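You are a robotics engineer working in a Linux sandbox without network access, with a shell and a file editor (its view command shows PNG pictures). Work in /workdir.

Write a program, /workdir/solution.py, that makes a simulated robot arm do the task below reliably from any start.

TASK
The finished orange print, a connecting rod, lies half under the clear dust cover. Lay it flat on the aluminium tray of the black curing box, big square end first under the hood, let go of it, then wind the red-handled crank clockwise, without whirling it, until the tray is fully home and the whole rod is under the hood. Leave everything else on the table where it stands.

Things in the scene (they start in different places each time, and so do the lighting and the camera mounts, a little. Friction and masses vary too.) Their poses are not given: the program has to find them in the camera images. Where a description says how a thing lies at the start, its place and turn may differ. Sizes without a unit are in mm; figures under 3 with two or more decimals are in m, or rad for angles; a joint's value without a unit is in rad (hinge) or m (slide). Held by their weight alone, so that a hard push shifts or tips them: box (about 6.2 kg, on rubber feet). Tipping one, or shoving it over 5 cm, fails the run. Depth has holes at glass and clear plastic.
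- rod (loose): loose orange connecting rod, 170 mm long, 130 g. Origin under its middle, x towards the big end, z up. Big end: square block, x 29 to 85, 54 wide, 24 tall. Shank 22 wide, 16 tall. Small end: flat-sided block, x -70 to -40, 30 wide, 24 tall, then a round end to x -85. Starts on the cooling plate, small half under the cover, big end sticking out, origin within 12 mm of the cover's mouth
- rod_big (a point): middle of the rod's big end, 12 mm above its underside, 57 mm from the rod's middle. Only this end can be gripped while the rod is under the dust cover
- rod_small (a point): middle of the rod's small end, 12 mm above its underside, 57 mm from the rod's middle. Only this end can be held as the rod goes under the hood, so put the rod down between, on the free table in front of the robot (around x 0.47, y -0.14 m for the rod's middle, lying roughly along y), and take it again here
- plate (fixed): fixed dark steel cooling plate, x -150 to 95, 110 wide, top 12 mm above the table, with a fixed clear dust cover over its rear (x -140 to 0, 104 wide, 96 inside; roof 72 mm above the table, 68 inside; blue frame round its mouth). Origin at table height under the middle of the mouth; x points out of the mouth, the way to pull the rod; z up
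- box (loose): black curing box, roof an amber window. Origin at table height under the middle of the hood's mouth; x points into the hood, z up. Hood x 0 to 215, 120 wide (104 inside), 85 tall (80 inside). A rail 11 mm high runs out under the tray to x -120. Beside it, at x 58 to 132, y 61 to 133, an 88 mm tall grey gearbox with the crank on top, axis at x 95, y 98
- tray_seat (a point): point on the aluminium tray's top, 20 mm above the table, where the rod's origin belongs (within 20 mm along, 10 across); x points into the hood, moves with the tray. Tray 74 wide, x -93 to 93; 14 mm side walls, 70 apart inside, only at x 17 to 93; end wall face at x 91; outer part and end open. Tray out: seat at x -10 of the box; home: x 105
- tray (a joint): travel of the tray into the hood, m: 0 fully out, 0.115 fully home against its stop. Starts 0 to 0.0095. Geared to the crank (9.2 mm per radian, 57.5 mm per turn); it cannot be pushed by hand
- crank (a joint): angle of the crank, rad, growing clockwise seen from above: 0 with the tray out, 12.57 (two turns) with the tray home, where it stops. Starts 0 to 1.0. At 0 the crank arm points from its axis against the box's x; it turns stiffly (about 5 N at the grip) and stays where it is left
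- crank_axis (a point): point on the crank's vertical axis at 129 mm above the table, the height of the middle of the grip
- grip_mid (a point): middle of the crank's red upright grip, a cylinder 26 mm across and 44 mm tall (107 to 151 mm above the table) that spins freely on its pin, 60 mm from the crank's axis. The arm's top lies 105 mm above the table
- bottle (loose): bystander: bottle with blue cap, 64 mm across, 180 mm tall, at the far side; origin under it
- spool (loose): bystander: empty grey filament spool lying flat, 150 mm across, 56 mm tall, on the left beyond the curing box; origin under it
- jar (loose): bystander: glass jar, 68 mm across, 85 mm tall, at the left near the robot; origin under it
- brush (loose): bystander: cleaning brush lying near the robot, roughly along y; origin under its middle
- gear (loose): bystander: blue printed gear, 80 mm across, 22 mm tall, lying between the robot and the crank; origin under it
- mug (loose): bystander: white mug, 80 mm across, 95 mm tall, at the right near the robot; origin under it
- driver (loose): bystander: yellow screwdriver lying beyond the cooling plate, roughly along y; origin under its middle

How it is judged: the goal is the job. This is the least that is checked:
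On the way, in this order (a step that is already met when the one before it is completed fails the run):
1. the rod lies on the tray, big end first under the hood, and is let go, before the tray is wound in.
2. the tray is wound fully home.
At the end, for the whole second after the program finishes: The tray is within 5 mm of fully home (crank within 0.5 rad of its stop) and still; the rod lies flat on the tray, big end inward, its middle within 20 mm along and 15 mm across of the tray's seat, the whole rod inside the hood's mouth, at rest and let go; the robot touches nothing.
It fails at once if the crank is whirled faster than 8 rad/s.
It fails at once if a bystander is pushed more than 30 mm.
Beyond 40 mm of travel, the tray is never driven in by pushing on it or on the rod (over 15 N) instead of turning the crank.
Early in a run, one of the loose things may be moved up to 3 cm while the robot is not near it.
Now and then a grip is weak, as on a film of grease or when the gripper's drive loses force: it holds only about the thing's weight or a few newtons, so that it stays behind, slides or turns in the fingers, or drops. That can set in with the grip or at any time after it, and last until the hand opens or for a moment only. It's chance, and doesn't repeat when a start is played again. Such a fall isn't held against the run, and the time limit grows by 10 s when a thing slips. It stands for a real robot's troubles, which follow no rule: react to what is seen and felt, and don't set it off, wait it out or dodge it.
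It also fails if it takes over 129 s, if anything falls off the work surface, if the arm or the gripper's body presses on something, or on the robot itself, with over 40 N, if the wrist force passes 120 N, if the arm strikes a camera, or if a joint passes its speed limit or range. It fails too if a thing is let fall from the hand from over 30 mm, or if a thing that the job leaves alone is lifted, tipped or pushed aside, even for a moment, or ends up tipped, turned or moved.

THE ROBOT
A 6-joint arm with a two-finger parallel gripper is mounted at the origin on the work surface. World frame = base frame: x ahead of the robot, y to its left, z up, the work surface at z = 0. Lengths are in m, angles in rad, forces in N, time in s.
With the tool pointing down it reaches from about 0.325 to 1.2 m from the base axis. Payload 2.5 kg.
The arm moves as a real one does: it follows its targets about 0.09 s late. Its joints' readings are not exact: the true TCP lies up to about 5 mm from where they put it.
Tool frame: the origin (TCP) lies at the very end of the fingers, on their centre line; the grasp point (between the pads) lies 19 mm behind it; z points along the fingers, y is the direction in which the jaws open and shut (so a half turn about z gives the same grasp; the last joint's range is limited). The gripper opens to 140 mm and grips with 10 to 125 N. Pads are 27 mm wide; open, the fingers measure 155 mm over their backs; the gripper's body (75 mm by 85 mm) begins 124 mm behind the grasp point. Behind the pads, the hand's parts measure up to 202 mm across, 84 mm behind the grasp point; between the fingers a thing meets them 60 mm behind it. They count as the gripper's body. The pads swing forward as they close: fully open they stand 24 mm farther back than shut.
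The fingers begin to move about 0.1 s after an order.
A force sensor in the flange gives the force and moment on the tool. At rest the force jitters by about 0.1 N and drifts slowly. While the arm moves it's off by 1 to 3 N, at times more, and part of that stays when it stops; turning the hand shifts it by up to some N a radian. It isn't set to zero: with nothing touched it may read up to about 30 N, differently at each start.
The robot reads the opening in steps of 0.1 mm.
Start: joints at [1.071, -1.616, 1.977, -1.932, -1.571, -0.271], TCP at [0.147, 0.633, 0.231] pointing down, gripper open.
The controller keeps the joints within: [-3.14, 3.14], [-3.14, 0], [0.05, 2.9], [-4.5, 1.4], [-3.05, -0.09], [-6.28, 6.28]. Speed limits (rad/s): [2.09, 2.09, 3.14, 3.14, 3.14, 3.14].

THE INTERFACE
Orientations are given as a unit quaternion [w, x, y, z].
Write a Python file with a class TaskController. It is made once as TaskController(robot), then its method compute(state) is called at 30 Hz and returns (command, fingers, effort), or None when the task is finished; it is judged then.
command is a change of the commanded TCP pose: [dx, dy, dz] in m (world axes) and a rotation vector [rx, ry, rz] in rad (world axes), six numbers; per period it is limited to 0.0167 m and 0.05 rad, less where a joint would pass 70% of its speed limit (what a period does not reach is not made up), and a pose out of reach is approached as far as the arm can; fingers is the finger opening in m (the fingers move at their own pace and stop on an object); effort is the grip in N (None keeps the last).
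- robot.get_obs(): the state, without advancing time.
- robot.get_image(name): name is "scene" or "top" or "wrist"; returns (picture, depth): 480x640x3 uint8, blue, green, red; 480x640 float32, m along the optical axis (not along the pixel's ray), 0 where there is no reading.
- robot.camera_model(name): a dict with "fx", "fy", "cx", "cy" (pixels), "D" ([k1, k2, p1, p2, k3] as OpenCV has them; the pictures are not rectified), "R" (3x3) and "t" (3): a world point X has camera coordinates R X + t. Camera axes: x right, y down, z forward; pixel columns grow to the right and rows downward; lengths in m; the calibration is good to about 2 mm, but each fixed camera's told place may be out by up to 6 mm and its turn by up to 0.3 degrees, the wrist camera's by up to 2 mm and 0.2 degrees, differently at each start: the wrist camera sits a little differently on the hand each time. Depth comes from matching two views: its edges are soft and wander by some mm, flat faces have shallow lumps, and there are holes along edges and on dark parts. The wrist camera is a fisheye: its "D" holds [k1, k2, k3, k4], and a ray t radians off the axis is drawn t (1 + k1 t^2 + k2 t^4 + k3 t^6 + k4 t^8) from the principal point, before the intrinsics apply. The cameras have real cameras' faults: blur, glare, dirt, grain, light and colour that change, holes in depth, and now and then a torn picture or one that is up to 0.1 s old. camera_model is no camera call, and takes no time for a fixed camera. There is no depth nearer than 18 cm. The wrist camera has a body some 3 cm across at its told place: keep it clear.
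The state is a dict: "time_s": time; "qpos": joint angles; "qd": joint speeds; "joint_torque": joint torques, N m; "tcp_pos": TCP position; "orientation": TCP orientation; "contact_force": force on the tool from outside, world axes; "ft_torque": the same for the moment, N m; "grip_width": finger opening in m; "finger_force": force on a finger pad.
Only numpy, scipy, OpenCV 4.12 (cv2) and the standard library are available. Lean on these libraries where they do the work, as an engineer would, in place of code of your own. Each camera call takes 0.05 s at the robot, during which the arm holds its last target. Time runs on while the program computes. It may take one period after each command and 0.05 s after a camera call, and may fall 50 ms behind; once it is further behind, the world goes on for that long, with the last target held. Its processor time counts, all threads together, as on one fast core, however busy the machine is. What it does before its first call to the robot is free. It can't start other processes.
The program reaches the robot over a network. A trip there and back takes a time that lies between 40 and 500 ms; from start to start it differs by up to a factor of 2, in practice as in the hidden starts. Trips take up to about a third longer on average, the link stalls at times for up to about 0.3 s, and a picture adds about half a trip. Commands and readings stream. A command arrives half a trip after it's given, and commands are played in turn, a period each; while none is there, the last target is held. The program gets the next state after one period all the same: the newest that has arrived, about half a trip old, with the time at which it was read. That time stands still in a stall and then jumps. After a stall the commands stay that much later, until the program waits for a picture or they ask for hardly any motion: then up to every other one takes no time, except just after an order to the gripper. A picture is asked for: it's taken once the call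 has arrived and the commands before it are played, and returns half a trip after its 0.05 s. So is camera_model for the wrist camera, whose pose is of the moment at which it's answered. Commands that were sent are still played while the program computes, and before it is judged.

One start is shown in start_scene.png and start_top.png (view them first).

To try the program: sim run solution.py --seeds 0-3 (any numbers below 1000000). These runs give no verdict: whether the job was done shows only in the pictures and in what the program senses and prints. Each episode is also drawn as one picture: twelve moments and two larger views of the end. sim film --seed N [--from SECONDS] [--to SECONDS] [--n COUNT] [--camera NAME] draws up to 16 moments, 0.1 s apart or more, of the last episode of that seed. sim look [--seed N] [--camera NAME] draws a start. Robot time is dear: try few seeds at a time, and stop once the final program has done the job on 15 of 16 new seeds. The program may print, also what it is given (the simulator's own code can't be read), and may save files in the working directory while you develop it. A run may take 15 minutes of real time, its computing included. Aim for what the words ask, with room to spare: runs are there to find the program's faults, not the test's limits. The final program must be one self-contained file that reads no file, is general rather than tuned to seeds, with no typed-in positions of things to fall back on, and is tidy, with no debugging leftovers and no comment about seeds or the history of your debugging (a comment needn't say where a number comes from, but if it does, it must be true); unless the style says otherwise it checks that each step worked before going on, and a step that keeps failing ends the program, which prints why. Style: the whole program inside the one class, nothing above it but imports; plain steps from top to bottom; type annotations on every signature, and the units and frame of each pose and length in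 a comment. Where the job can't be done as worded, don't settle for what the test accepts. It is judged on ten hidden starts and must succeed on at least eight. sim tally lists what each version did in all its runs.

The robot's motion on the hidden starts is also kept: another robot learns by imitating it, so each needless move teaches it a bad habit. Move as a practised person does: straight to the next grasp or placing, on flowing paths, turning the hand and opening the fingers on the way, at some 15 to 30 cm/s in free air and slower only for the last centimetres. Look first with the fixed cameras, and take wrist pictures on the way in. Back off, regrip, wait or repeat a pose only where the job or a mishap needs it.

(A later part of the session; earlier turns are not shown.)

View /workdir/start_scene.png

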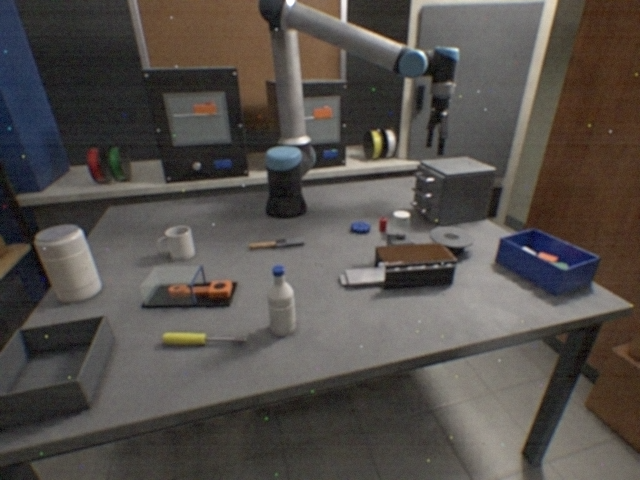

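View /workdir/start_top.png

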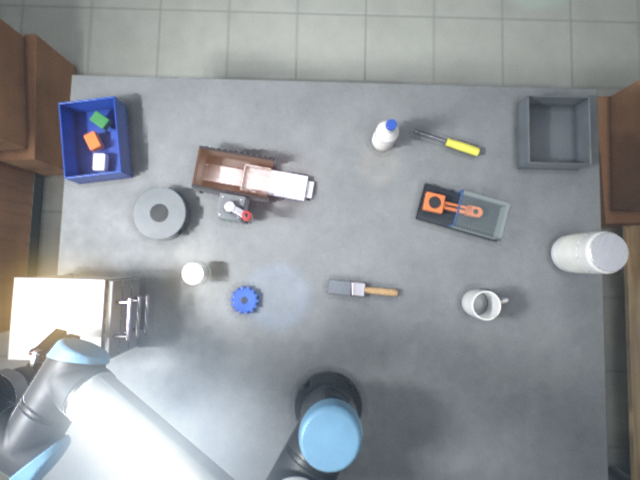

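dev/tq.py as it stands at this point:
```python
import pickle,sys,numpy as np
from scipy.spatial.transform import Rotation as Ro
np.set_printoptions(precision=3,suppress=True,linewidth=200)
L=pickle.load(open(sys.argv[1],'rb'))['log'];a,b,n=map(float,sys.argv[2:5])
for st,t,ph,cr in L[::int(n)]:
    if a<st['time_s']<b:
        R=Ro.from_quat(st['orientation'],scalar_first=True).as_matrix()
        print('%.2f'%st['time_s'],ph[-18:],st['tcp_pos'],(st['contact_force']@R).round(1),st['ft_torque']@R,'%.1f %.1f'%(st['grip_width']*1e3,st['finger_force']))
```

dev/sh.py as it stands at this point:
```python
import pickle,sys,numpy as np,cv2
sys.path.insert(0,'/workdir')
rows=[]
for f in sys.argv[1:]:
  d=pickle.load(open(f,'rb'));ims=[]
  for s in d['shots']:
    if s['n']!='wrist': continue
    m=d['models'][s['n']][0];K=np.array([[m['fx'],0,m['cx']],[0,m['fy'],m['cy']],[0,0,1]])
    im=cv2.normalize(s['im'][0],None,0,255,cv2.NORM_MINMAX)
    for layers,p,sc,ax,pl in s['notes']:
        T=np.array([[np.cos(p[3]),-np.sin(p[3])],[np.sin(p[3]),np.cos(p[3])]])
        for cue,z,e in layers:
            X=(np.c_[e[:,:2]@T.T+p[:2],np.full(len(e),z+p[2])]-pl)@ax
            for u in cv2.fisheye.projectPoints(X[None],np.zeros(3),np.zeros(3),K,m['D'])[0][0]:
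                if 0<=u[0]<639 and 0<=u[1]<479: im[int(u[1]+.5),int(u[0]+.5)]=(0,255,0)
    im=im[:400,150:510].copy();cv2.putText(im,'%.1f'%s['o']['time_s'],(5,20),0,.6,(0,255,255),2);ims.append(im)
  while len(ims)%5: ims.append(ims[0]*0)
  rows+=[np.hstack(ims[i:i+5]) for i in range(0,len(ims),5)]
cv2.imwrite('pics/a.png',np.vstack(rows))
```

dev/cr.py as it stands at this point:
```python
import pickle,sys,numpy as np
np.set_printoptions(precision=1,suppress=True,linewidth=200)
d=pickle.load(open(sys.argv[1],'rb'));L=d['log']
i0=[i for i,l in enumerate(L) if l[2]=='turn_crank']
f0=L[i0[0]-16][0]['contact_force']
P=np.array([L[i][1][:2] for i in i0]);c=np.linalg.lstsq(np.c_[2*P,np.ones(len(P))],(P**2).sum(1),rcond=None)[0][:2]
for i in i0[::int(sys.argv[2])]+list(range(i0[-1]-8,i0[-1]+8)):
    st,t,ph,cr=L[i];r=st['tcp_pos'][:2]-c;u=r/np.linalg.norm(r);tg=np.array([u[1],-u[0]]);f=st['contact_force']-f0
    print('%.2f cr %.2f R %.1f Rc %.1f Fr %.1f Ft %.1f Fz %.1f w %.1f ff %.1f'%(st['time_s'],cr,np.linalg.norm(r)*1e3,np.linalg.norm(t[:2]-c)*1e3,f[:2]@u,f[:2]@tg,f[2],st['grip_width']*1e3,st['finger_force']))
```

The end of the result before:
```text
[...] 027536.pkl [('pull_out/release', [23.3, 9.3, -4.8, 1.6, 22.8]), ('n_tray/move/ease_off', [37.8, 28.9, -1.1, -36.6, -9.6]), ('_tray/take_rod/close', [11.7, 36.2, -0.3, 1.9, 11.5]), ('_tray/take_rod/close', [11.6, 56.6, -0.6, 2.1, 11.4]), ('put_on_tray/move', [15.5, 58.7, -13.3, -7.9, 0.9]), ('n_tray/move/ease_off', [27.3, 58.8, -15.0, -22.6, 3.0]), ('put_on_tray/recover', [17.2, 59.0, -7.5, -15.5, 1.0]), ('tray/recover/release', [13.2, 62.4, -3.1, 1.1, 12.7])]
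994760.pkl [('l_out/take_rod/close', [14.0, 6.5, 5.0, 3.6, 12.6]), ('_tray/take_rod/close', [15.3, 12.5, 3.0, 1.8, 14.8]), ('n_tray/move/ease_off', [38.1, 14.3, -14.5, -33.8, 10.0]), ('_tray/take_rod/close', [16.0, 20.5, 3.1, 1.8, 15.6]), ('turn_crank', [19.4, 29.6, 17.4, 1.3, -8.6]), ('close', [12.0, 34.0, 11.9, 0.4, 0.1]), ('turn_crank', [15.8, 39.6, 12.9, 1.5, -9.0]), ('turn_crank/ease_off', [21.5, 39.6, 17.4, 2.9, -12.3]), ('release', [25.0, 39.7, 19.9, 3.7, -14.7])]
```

```bash
cd /workdir; python3 dev/tq.py data/r_1799220991756.pkl 9.0 10 2;python3 dev/tq.py data/r_1799221027536.pkl 12.4 14 3; head -60 dev/out_53.txt | cut -c1-120; grep 'wrist amber' dev/out_5[124].txt; python3 dev/sh.py data/r_1799221027536.pkl;  python3 dev/cr.py data/r_1799220991756.pkl 3 | sed -n 18,50p
```

View /workdir/pics/a.png

```text
9.06 pull_out/move [ 0.505 -0.1    0.023] [-0.1  2.4  4.6] [-0.069  0.09  -0.015] 52.3 31.7
9.13 pull_out/move [ 0.497 -0.094  0.023] [0.3 1.  3.8] [ 0.021  0.129 -0.004] 52.3 31.7
9.19 pull_out/move [ 0.491 -0.09   0.022] [ 0.5 -0.1  3.6] [0.087 0.169 0.008] 52.3 31.7
9.25 pull_out/move [ 0.488 -0.087  0.02 ] [1.  0.2 3.2] [0.108 0.168 0.006] 52.3 31.7
9.32 pull_out/move [ 0.486 -0.085  0.017] [0.  1.  4.3] [ 0.037  0.119 -0.014] 52.3 31.7
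9.39 pull_out/release [ 0.485 -0.085  0.013] [0.5 1.4 4.6] [-0.051  0.096 -0.011] 52.3 31.7
9.47 pull_out/release [ 0.485 -0.085  0.009] [ 1.   1.9 -2.6] [-0.041 -0.127 -0.058] 52.3 32.3
9.53 pull_out/release [ 0.488 -0.086  0.008] [  5.1 -13.2 -66.6] [5.373 1.678 0.333] 52.3 37.8
9.59 pull_out/release [ 0.489 -0.087  0.007] [  4.2 -12.3 -67.5] [4.727 1.326 0.312] 52.3 38.5
9.66 pull_out/release [ 0.489 -0.087  0.007] [  4.2 -12.8 -75.3] [5.461 1.499 0.307] 52.3 39.6
9.72 pull_out/release [ 0.489 -0.087  0.007] [  5.1 -19.  -82.9] [7.603 1.801 0.329] 52.3 40.2
9.80 pull_out/release [ 0.489 -0.087  0.006] [-1.6  3.2  1.3] [-0.452 -0.152  0.003] 56.4 0.0
9.86 look_at_rod/move [ 0.486 -0.086  0.004] [-0.1  1.4  2.3] [ 0.041  0.039 -0.   ] 70.5 0.0
9.93 look_at_rod/move [ 0.486 -0.085  0.003] [-0.4  1.5  2.2] [-0.066  0.001 -0.002] 81.7 0.0
9.99 look_at_rod/move [ 0.485 -0.085  0.003] [-0.2  1.8  2.2] [-0.07   0.    -0.021] 82.0 0.0
12.56 ray/take_rod/close [ 0.483 -0.186  0.002] [ 1.9  9.6 -1.2] [-0.418 -0.518  0.219] 28.7 30.3
12.66 put_on_tray/move [ 0.483 -0.186  0.002] [3.6 7.8 0. ] [-0.162 -0.109  0.229] 28.7 30.5
12.77 put_on_tray/move [ 0.483 -0.186  0.002] [ 3.6  7.8 -0.1] [-0.162 -0.117  0.223] 28.7 30.5
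12.86 put_on_tray/move [ 0.483 -0.186  0.002] [3.7 7.6 1.9] [-0.131 -0.125  0.223] 29.6 8.3
12.96 put_on_tray/move [ 0.483 -0.186  0.002] [3.6 7.4 2.7] [-0.1   -0.067  0.223] 29.7 7.4
13.07 put_on_tray/move [ 0.483 -0.186  0.004] [3.6 7.3 3.7] [-0.146 -0.063  0.225] 29.7 7.1
13.16 put_on_tray/move [ 0.483 -0.186  0.01 ] [3.5 7.2 4.2] [-0.142 -0.053  0.216] 29.7 6.2
13.26 put_on_tray/move [ 0.483 -0.186  0.022] [3.6 7.2 2.8] [ 0.046 -0.083  0.205] 29.6 3.2
13.36 ut_on_tray/recover [ 0.486 -0.184  0.034] [3.  6.6 1.6] [ 0.042 -0.149  0.219] 0.3 0.0
13.45 ut_on_tray/recover [ 0.491 -0.178  0.04 ] [3.3 5.9 1.1] [ 0.041 -0.12   0.194] 0.0 0.0
13.57 ut_on_tray/recover [ 0.502 -0.166  0.041] [3.4 7.3 2.9] [-0.06  -0.064  0.213] 0.0 0.0
13.66 look_at_rod/move [ 0.51  -0.158  0.041] [5.1 9.2 2.5] [-0.316  0.123  0.21 ] 0.0 0.0
13.76 look_at_rod/move [ 0.511 -0.156  0.041] [3.7 7.5 2.2] [-0.091 -0.014  0.196] 0.0 0.0
13.87 look_at_rod/move [ 0.511 -0.156  0.041] [3.7 7.3 2.4] [-0.052 -0.047  0.219] 0.0 0.0
13.97 look_at_rod/move [ 0.511 -0.156  0.041] [3.5 7.2 2.7] [-0.068 -0.043  0.221] 0.0 0.0
seed 53: ran (74.43 s, 0.05 s of it while the program computed)
  peaks (forces smoothed over 0.04 s; joint_speed as a share of its limit): {'wrist_N': 23.71, 'joint_speed': 0.37}
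  printed:
       0.6 top amber [0.5853 0.1571 0.     1.7935] 0.32 crank 0.50
       0.6 top red [0.4465 0.1725 0.     1.7935] 0.34 crank 0.50
       0.6 top blue [ 0.5434 -0.3264  0.      1.793 ] 0.26 crank 0.60
       0.6 top orange [ 0.5365 -0.3198  0.012   1.7665] 0.44 crank 0.60
       5.1 wrist orange [ 0.5409 -0.3181  0.0126  1.7508] 0.34 crank 0.60
       5.1 wrist blue [ 0.5479 -0.3248  0.      1.7906] 0.29 crank 0.60
    INJECT 8.5 pull_out/move 0.0541
       11.0 wrist orange [ 0.4704 -0.1306  0.0002  1.7927] 0.49 crank 0.60
       12.5 top amber [0.5901 0.1344 0.     1.7942] 0.32 crank 0.60
       12.5 top red [0.4512 0.1495 0.     1.7942] 0.34 crank 0.60
    The rod slipped or met something at 13.3 s.
       14.7 wrist orange [ 0.4698 -0.1308  0.      1.7942] 0.48 crank 0.60
       16.3 top amber [0.5893 0.1339 0.     1.7867] 0.32 crank 0.60
       16.3 top red [0.4509 0.1495 0.     1.7867] 0.34 crank 0.60
    INJECT 18.1 put_on_tray/move 0.04
       18.9 wrist orange [0.6142 0.0149 0.0269 1.7633] 0.37 crank 0.59
       18.9 wrist amber [0.5969 0.1394 0.     1.7833] 0.42 crank 0.59
       18.9 wrist amber [0.5971 0.1385 0.     1.7804] 0.37 crank 0.59
    The rod slipped or met something at 18.9 s.
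       24.1 wrist orange [ 0.4313 -0.1826  0.      1.4554] 0.00 crank 0.59
       24.1 wrist orange [0.6191 0.0263 0.0049 1.649 ] 0.20 crank 0.59
       28.1 wrist orange [0.6178 0.0184 0.039  1.8599] 0.31 crank 0.59
       28.1 wrist amber [0.5967 0.1385 0.     1.7806] 0.33 crank 0.59
    Felt 36 N at 28.9 s.
    The rod slipped or met something at 29.3 s.
       34.6 wrist orange [ 0.4721 -0.1373  0.0001  1.7886] 0.47 crank 0.59
       38.9 wrist orange [0.6196 0.0279 0.0395 1.7776] 0.48 crank 0.59
       38.9 wrist amber [0.6044 0.1487 0.     1.8078] 0.07 crank 0.59
       39.3 wrist orange [0.6196 0.0279 0.0396 1.7778] 0.47 crank 0.59
       39.3 wrist amber [0.6045 0.1487 0.     1.8077] 0.07 crank 0.59
       39.8 wrist orange [0.6196 0.0278 0.0396 1.7778] 0.48 crank 0.59
       39.8 wrist amber [0.6045 0.1485 0.     1.8049] 0.07 crank 0.59
    The rod slipped or met something at 39.8 s.
       44.9 wrist orange [ 0.4694 -0.13    0.0002  1.7904] 0.48 crank 0.59
       49.1 wrist orange [0.6196 0.0279 0.0394 1.7772] 0.47 crank 0.59
       49.1 wrist amber [0.6045 0.1487 0.     1.8062] 0.07 crank 0.59
       49.5 wrist orange [0.6196 0.0279 0.0395 1.7773] 0.48 crank 0.59
       49.5 wrist amber [0.6047 0.1486 0.     1.8039] 0.08 crank 0.59
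       50.0 wrist orange [0.6196 0.0279 0.0395 1.7773] 0.48 crank 0.59
       50.0 wrist amber [0.6047 0.1487 0.     1.8072] 0.09 crank 0.59
    The rod slipped or met something at 50.0 s.
       55.1 wrist orange [ 0.4694 -0.13    0.0002  1.7903] 0.48 crank 0.59
    Felt 19 N at 58.7 s.
    The rod slipped or met something at 59.0 s.
       63.8 wrist orange [ 0.4697 -0.1301  0.0001  1.7928] 0.49 crank 0.59
       68.0 wrist orange [0.6196 0.0279 0.0396 1.7768] 0.48 crank 0.59
       68.0 wrist amber [0.5963 0.1325 0.     1.7631] 0.03 crank 0.59
       68.5 wrist orange [0.6196 0.028  0.0396 1.7774] 0.47 crank 0.59
       68.5 wrist amber [0.5929 0.1394 0.     1.7956] 0.03 crank 0.59
       68.9 wrist orange [0.6196 0.0279 0.0396 1.7772] 0.48 crank 0.59
       68.9 wrist amber [0.5933 0.1375 0.     1.7951] 0.03 crank 0.59
    The rod slipped or met something at 68.9 s.
    Stopped at 72.8 s: the rod could not be laid on the tray
    /workdir/data/r_1799221027536.pkl crank 0.59 skew 0.0 spot [ 0.47   -0.13    0.      1.7933] minff 3
seed 53 drawn, picture: /workdir/pics/film_79_53.png
1 run
dev/out_51.txt:       26.2 wrist amber [0.6671 0.0258 0.     1.5441] 0.42 crank 0.17
dev/out_51.txt:       26.2 wrist amber [0.667  0.0245 0.     1.5453] 0.41 crank 0.17
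dev/out_51.txt:       29.3 wrist amber [0.6672 0.0243 0.     1.5423] 0.40 crank 0.17
dev/out_51.txt:       38.9 wrist amber [0.6653 0.0249 0.     1.5379] 0.40 crank 12.58
dev/out_52.txt:       15.5 wrist amber [0.6019 0.1381 0.     1.3219] 0.50 crank 0.11
dev/out_52.txt:       15.5 wrist amber [0.6017 0.1384 0.     1.3222] 0.46 crank 0.11
dev/out_52.txt:       16.0 wrist amber [0.6017 0.1384 0.     1.3229] 0.45 crank 0.11
dev/out_52.txt:       16.4 wrist amber [0.6016 0.1384 0.     1.3232] 0.45 crank 0.11
dev/out_52.txt:       25.3 wrist amber [0.6019 0.1386 0.     1.3174] 0.34 crank 0.11
dev/out_52.txt:       28.6 wrist amber [0.6016 0.1387 0.     1.3191] 0.35 crank 0.11
dev/out_52.txt:       38.5 wrist amber [0.5973 0.1431 0.     1.315 ] 0.37 crank 12.58
dev/out_54.txt:       23.6 wrist amber [0.5997 0.2106 0.     1.7062] 0.40 crank 0.14
dev/out_54.txt:       23.6 wrist amber [0.5995 0.2095 0.     1.7032] 0.41 crank 0.14
dev/out_54.txt:       26.8 wrist amber [0.5992 0.2094 0.     1.7003] 0.40 crank 0.14
dev/out_54.txt:       32.4 wrist amber [0.5991 0.2101 0.     1.7009] 0.34 crank 1.96
dev/out_54.txt:       41.4 wrist amber [0.5973 0.2089 0.     1.701 ] 0.38 crank 12.58
32.12 cr 2.94 R 61.1 Rc 61.8 Fr 1.0 Ft -5.5 Fz 0.6 w 24.7 ff 21.8
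32.22 cr 3.20 R 61.2 Rc 61.6 Fr 0.6 Ft -5.8 Fz -0.9 w 24.7 ff 21.8
32.33 cr 3.51 R 61.3 Rc 61.3 Fr 0.8 Ft -6.1 Fz -2.1 w 24.7 ff 21.7
32.42 cr 3.74 R 61.3 Rc 61.0 Fr 0.8 Ft -6.0 Fz -2.3 w 24.7 ff 21.7
32.52 cr 4.01 R 61.2 Rc 60.7 Fr 1.1 Ft -5.4 Fz -2.9 w 24.7 ff 21.5
32.62 cr 4.27 R 61.0 Rc 60.4 Fr 1.2 Ft -6.6 Fz -4.2 w 24.7 ff 21.4
32.73 cr 4.55 R 60.8 Rc 60.2 Fr 2.6 Ft -5.9 Fz -6.3 w 24.7 ff 21.3
32.83 cr 4.79 R 60.6 Rc 59.9 Fr 2.2 Ft -5.4 Fz -7.1 w 24.7 ff 21.2
32.93 cr 5.07 R 60.9 Rc 59.8 Fr 14.0 Ft -8.1 Fz -7.5 w 26.2 ff 8.3
33.02 cr 5.30 R 61.6 Rc 60.2 Fr 20.2 Ft -7.2 Fz -11.4 w 24.7 ff 21.3
33.13 cr 5.58 R 61.3 Rc 60.4 Fr 17.6 Ft -7.0 Fz -6.2 w 24.7 ff 21.5
33.22 cr 5.80 R 61.2 Rc 60.3 Fr 18.5 Ft -6.3 Fz -2.9 w 24.7 ff 21.8
33.31 cr 6.04 R 60.9 Rc 60.0 Fr 19.2 Ft -6.1 Fz 0.8 w 24.7 ff 22.0
33.42 cr 6.35 R 61.1 Rc 59.8 Fr 23.5 Ft -6.0 Fz 7.3 w 24.7 ff 22.5
33.53 cr 6.62 R 61.3 Rc 59.7 Fr 27.7 Ft -5.9 Fz 15.0 w 24.7 ff 23.2
33.57 cr 6.70 R 61.3 Rc 59.6 Fr 29.9 Ft -5.9 Fz 17.8 w 24.7 ff 23.5
33.72 cr 7.10 R 60.9 Rc 59.5 Fr 33.8 Ft -4.5 Fz 30.4 w 24.7 ff 24.9
33.83 cr 7.38 R 60.8 Rc 59.3 Fr 35.4 Ft -2.9 Fz 36.6 w 24.7 ff 25.8
33.93 cr 7.60 R 60.9 Rc 59.1 Fr 37.4 Ft -6.4 Fz 36.9 w 24.6 ff 26.1
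34.02 cr 7.83 R 61.0 Rc 59.0 Fr 35.3 Ft -5.1 Fz 33.5 w 24.6 ff 25.9
34.12 cr 8.07 R 61.0 Rc 58.9 Fr 32.4 Ft -5.2 Fz 27.3 w 24.6 ff 25.3
34.22 cr 8.33 R 61.0 Rc 58.7 Fr 28.7 Ft -5.1 Fz 20.0 w 24.6 ff 24.6
34.33 cr 8.63 R 60.7 Rc 58.5 Fr 24.4 Ft -4.3 Fz 12.5 w 24.6 ff 23.8
34.42 cr 8.87 R 60.4 Rc 58.4 Fr 20.6 Ft -5.3 Fz 6.5 w 24.6 ff 23.3
34.52 cr 9.13 R 60.0 Rc 58.2 Fr 18.0 Ft -5.4 Fz 1.3 w 24.6 ff 22.8
34.62 cr 9.37 R 59.6 Rc 58.1 Fr 14.4 Ft -5.2 Fz -1.2 w 24.6 ff 22.5
34.73 cr 9.65 R 59.1 Rc 58.1 Fr 11.6 Ft -5.1 Fz -3.1 w 24.6 ff 22.3
34.82 cr 9.88 R 58.7 Rc 58.2 Fr 9.1 Ft -6.0 Fz -3.1 w 24.6 ff 22.3
34.92 cr 10.17 R 58.3 Rc 58.5 Fr 6.5 Ft -5.3 Fz -4.0 w 24.6 ff 22.3
35.02 cr 10.43 R 58.0 Rc 58.9 Fr 5.2 Ft -5.7 Fz -3.7 w 24.6 ff 22.3
35.12 cr 10.68 R 57.9 Rc 59.2 Fr 3.0 Ft -5.4 Fz -3.0 w 24.6 ff 22.3
35.23 cr 10.95 R 57.8 Rc 59.5 Fr 2.2 Ft -5.5 Fz -3.6 w 24.6 ff 22.3
35.33 cr 11.23 R 58.1 Rc 59.7 Fr 1.4 Ft -5.3 Fz -3.7 w 24.6 ff 22.3
```

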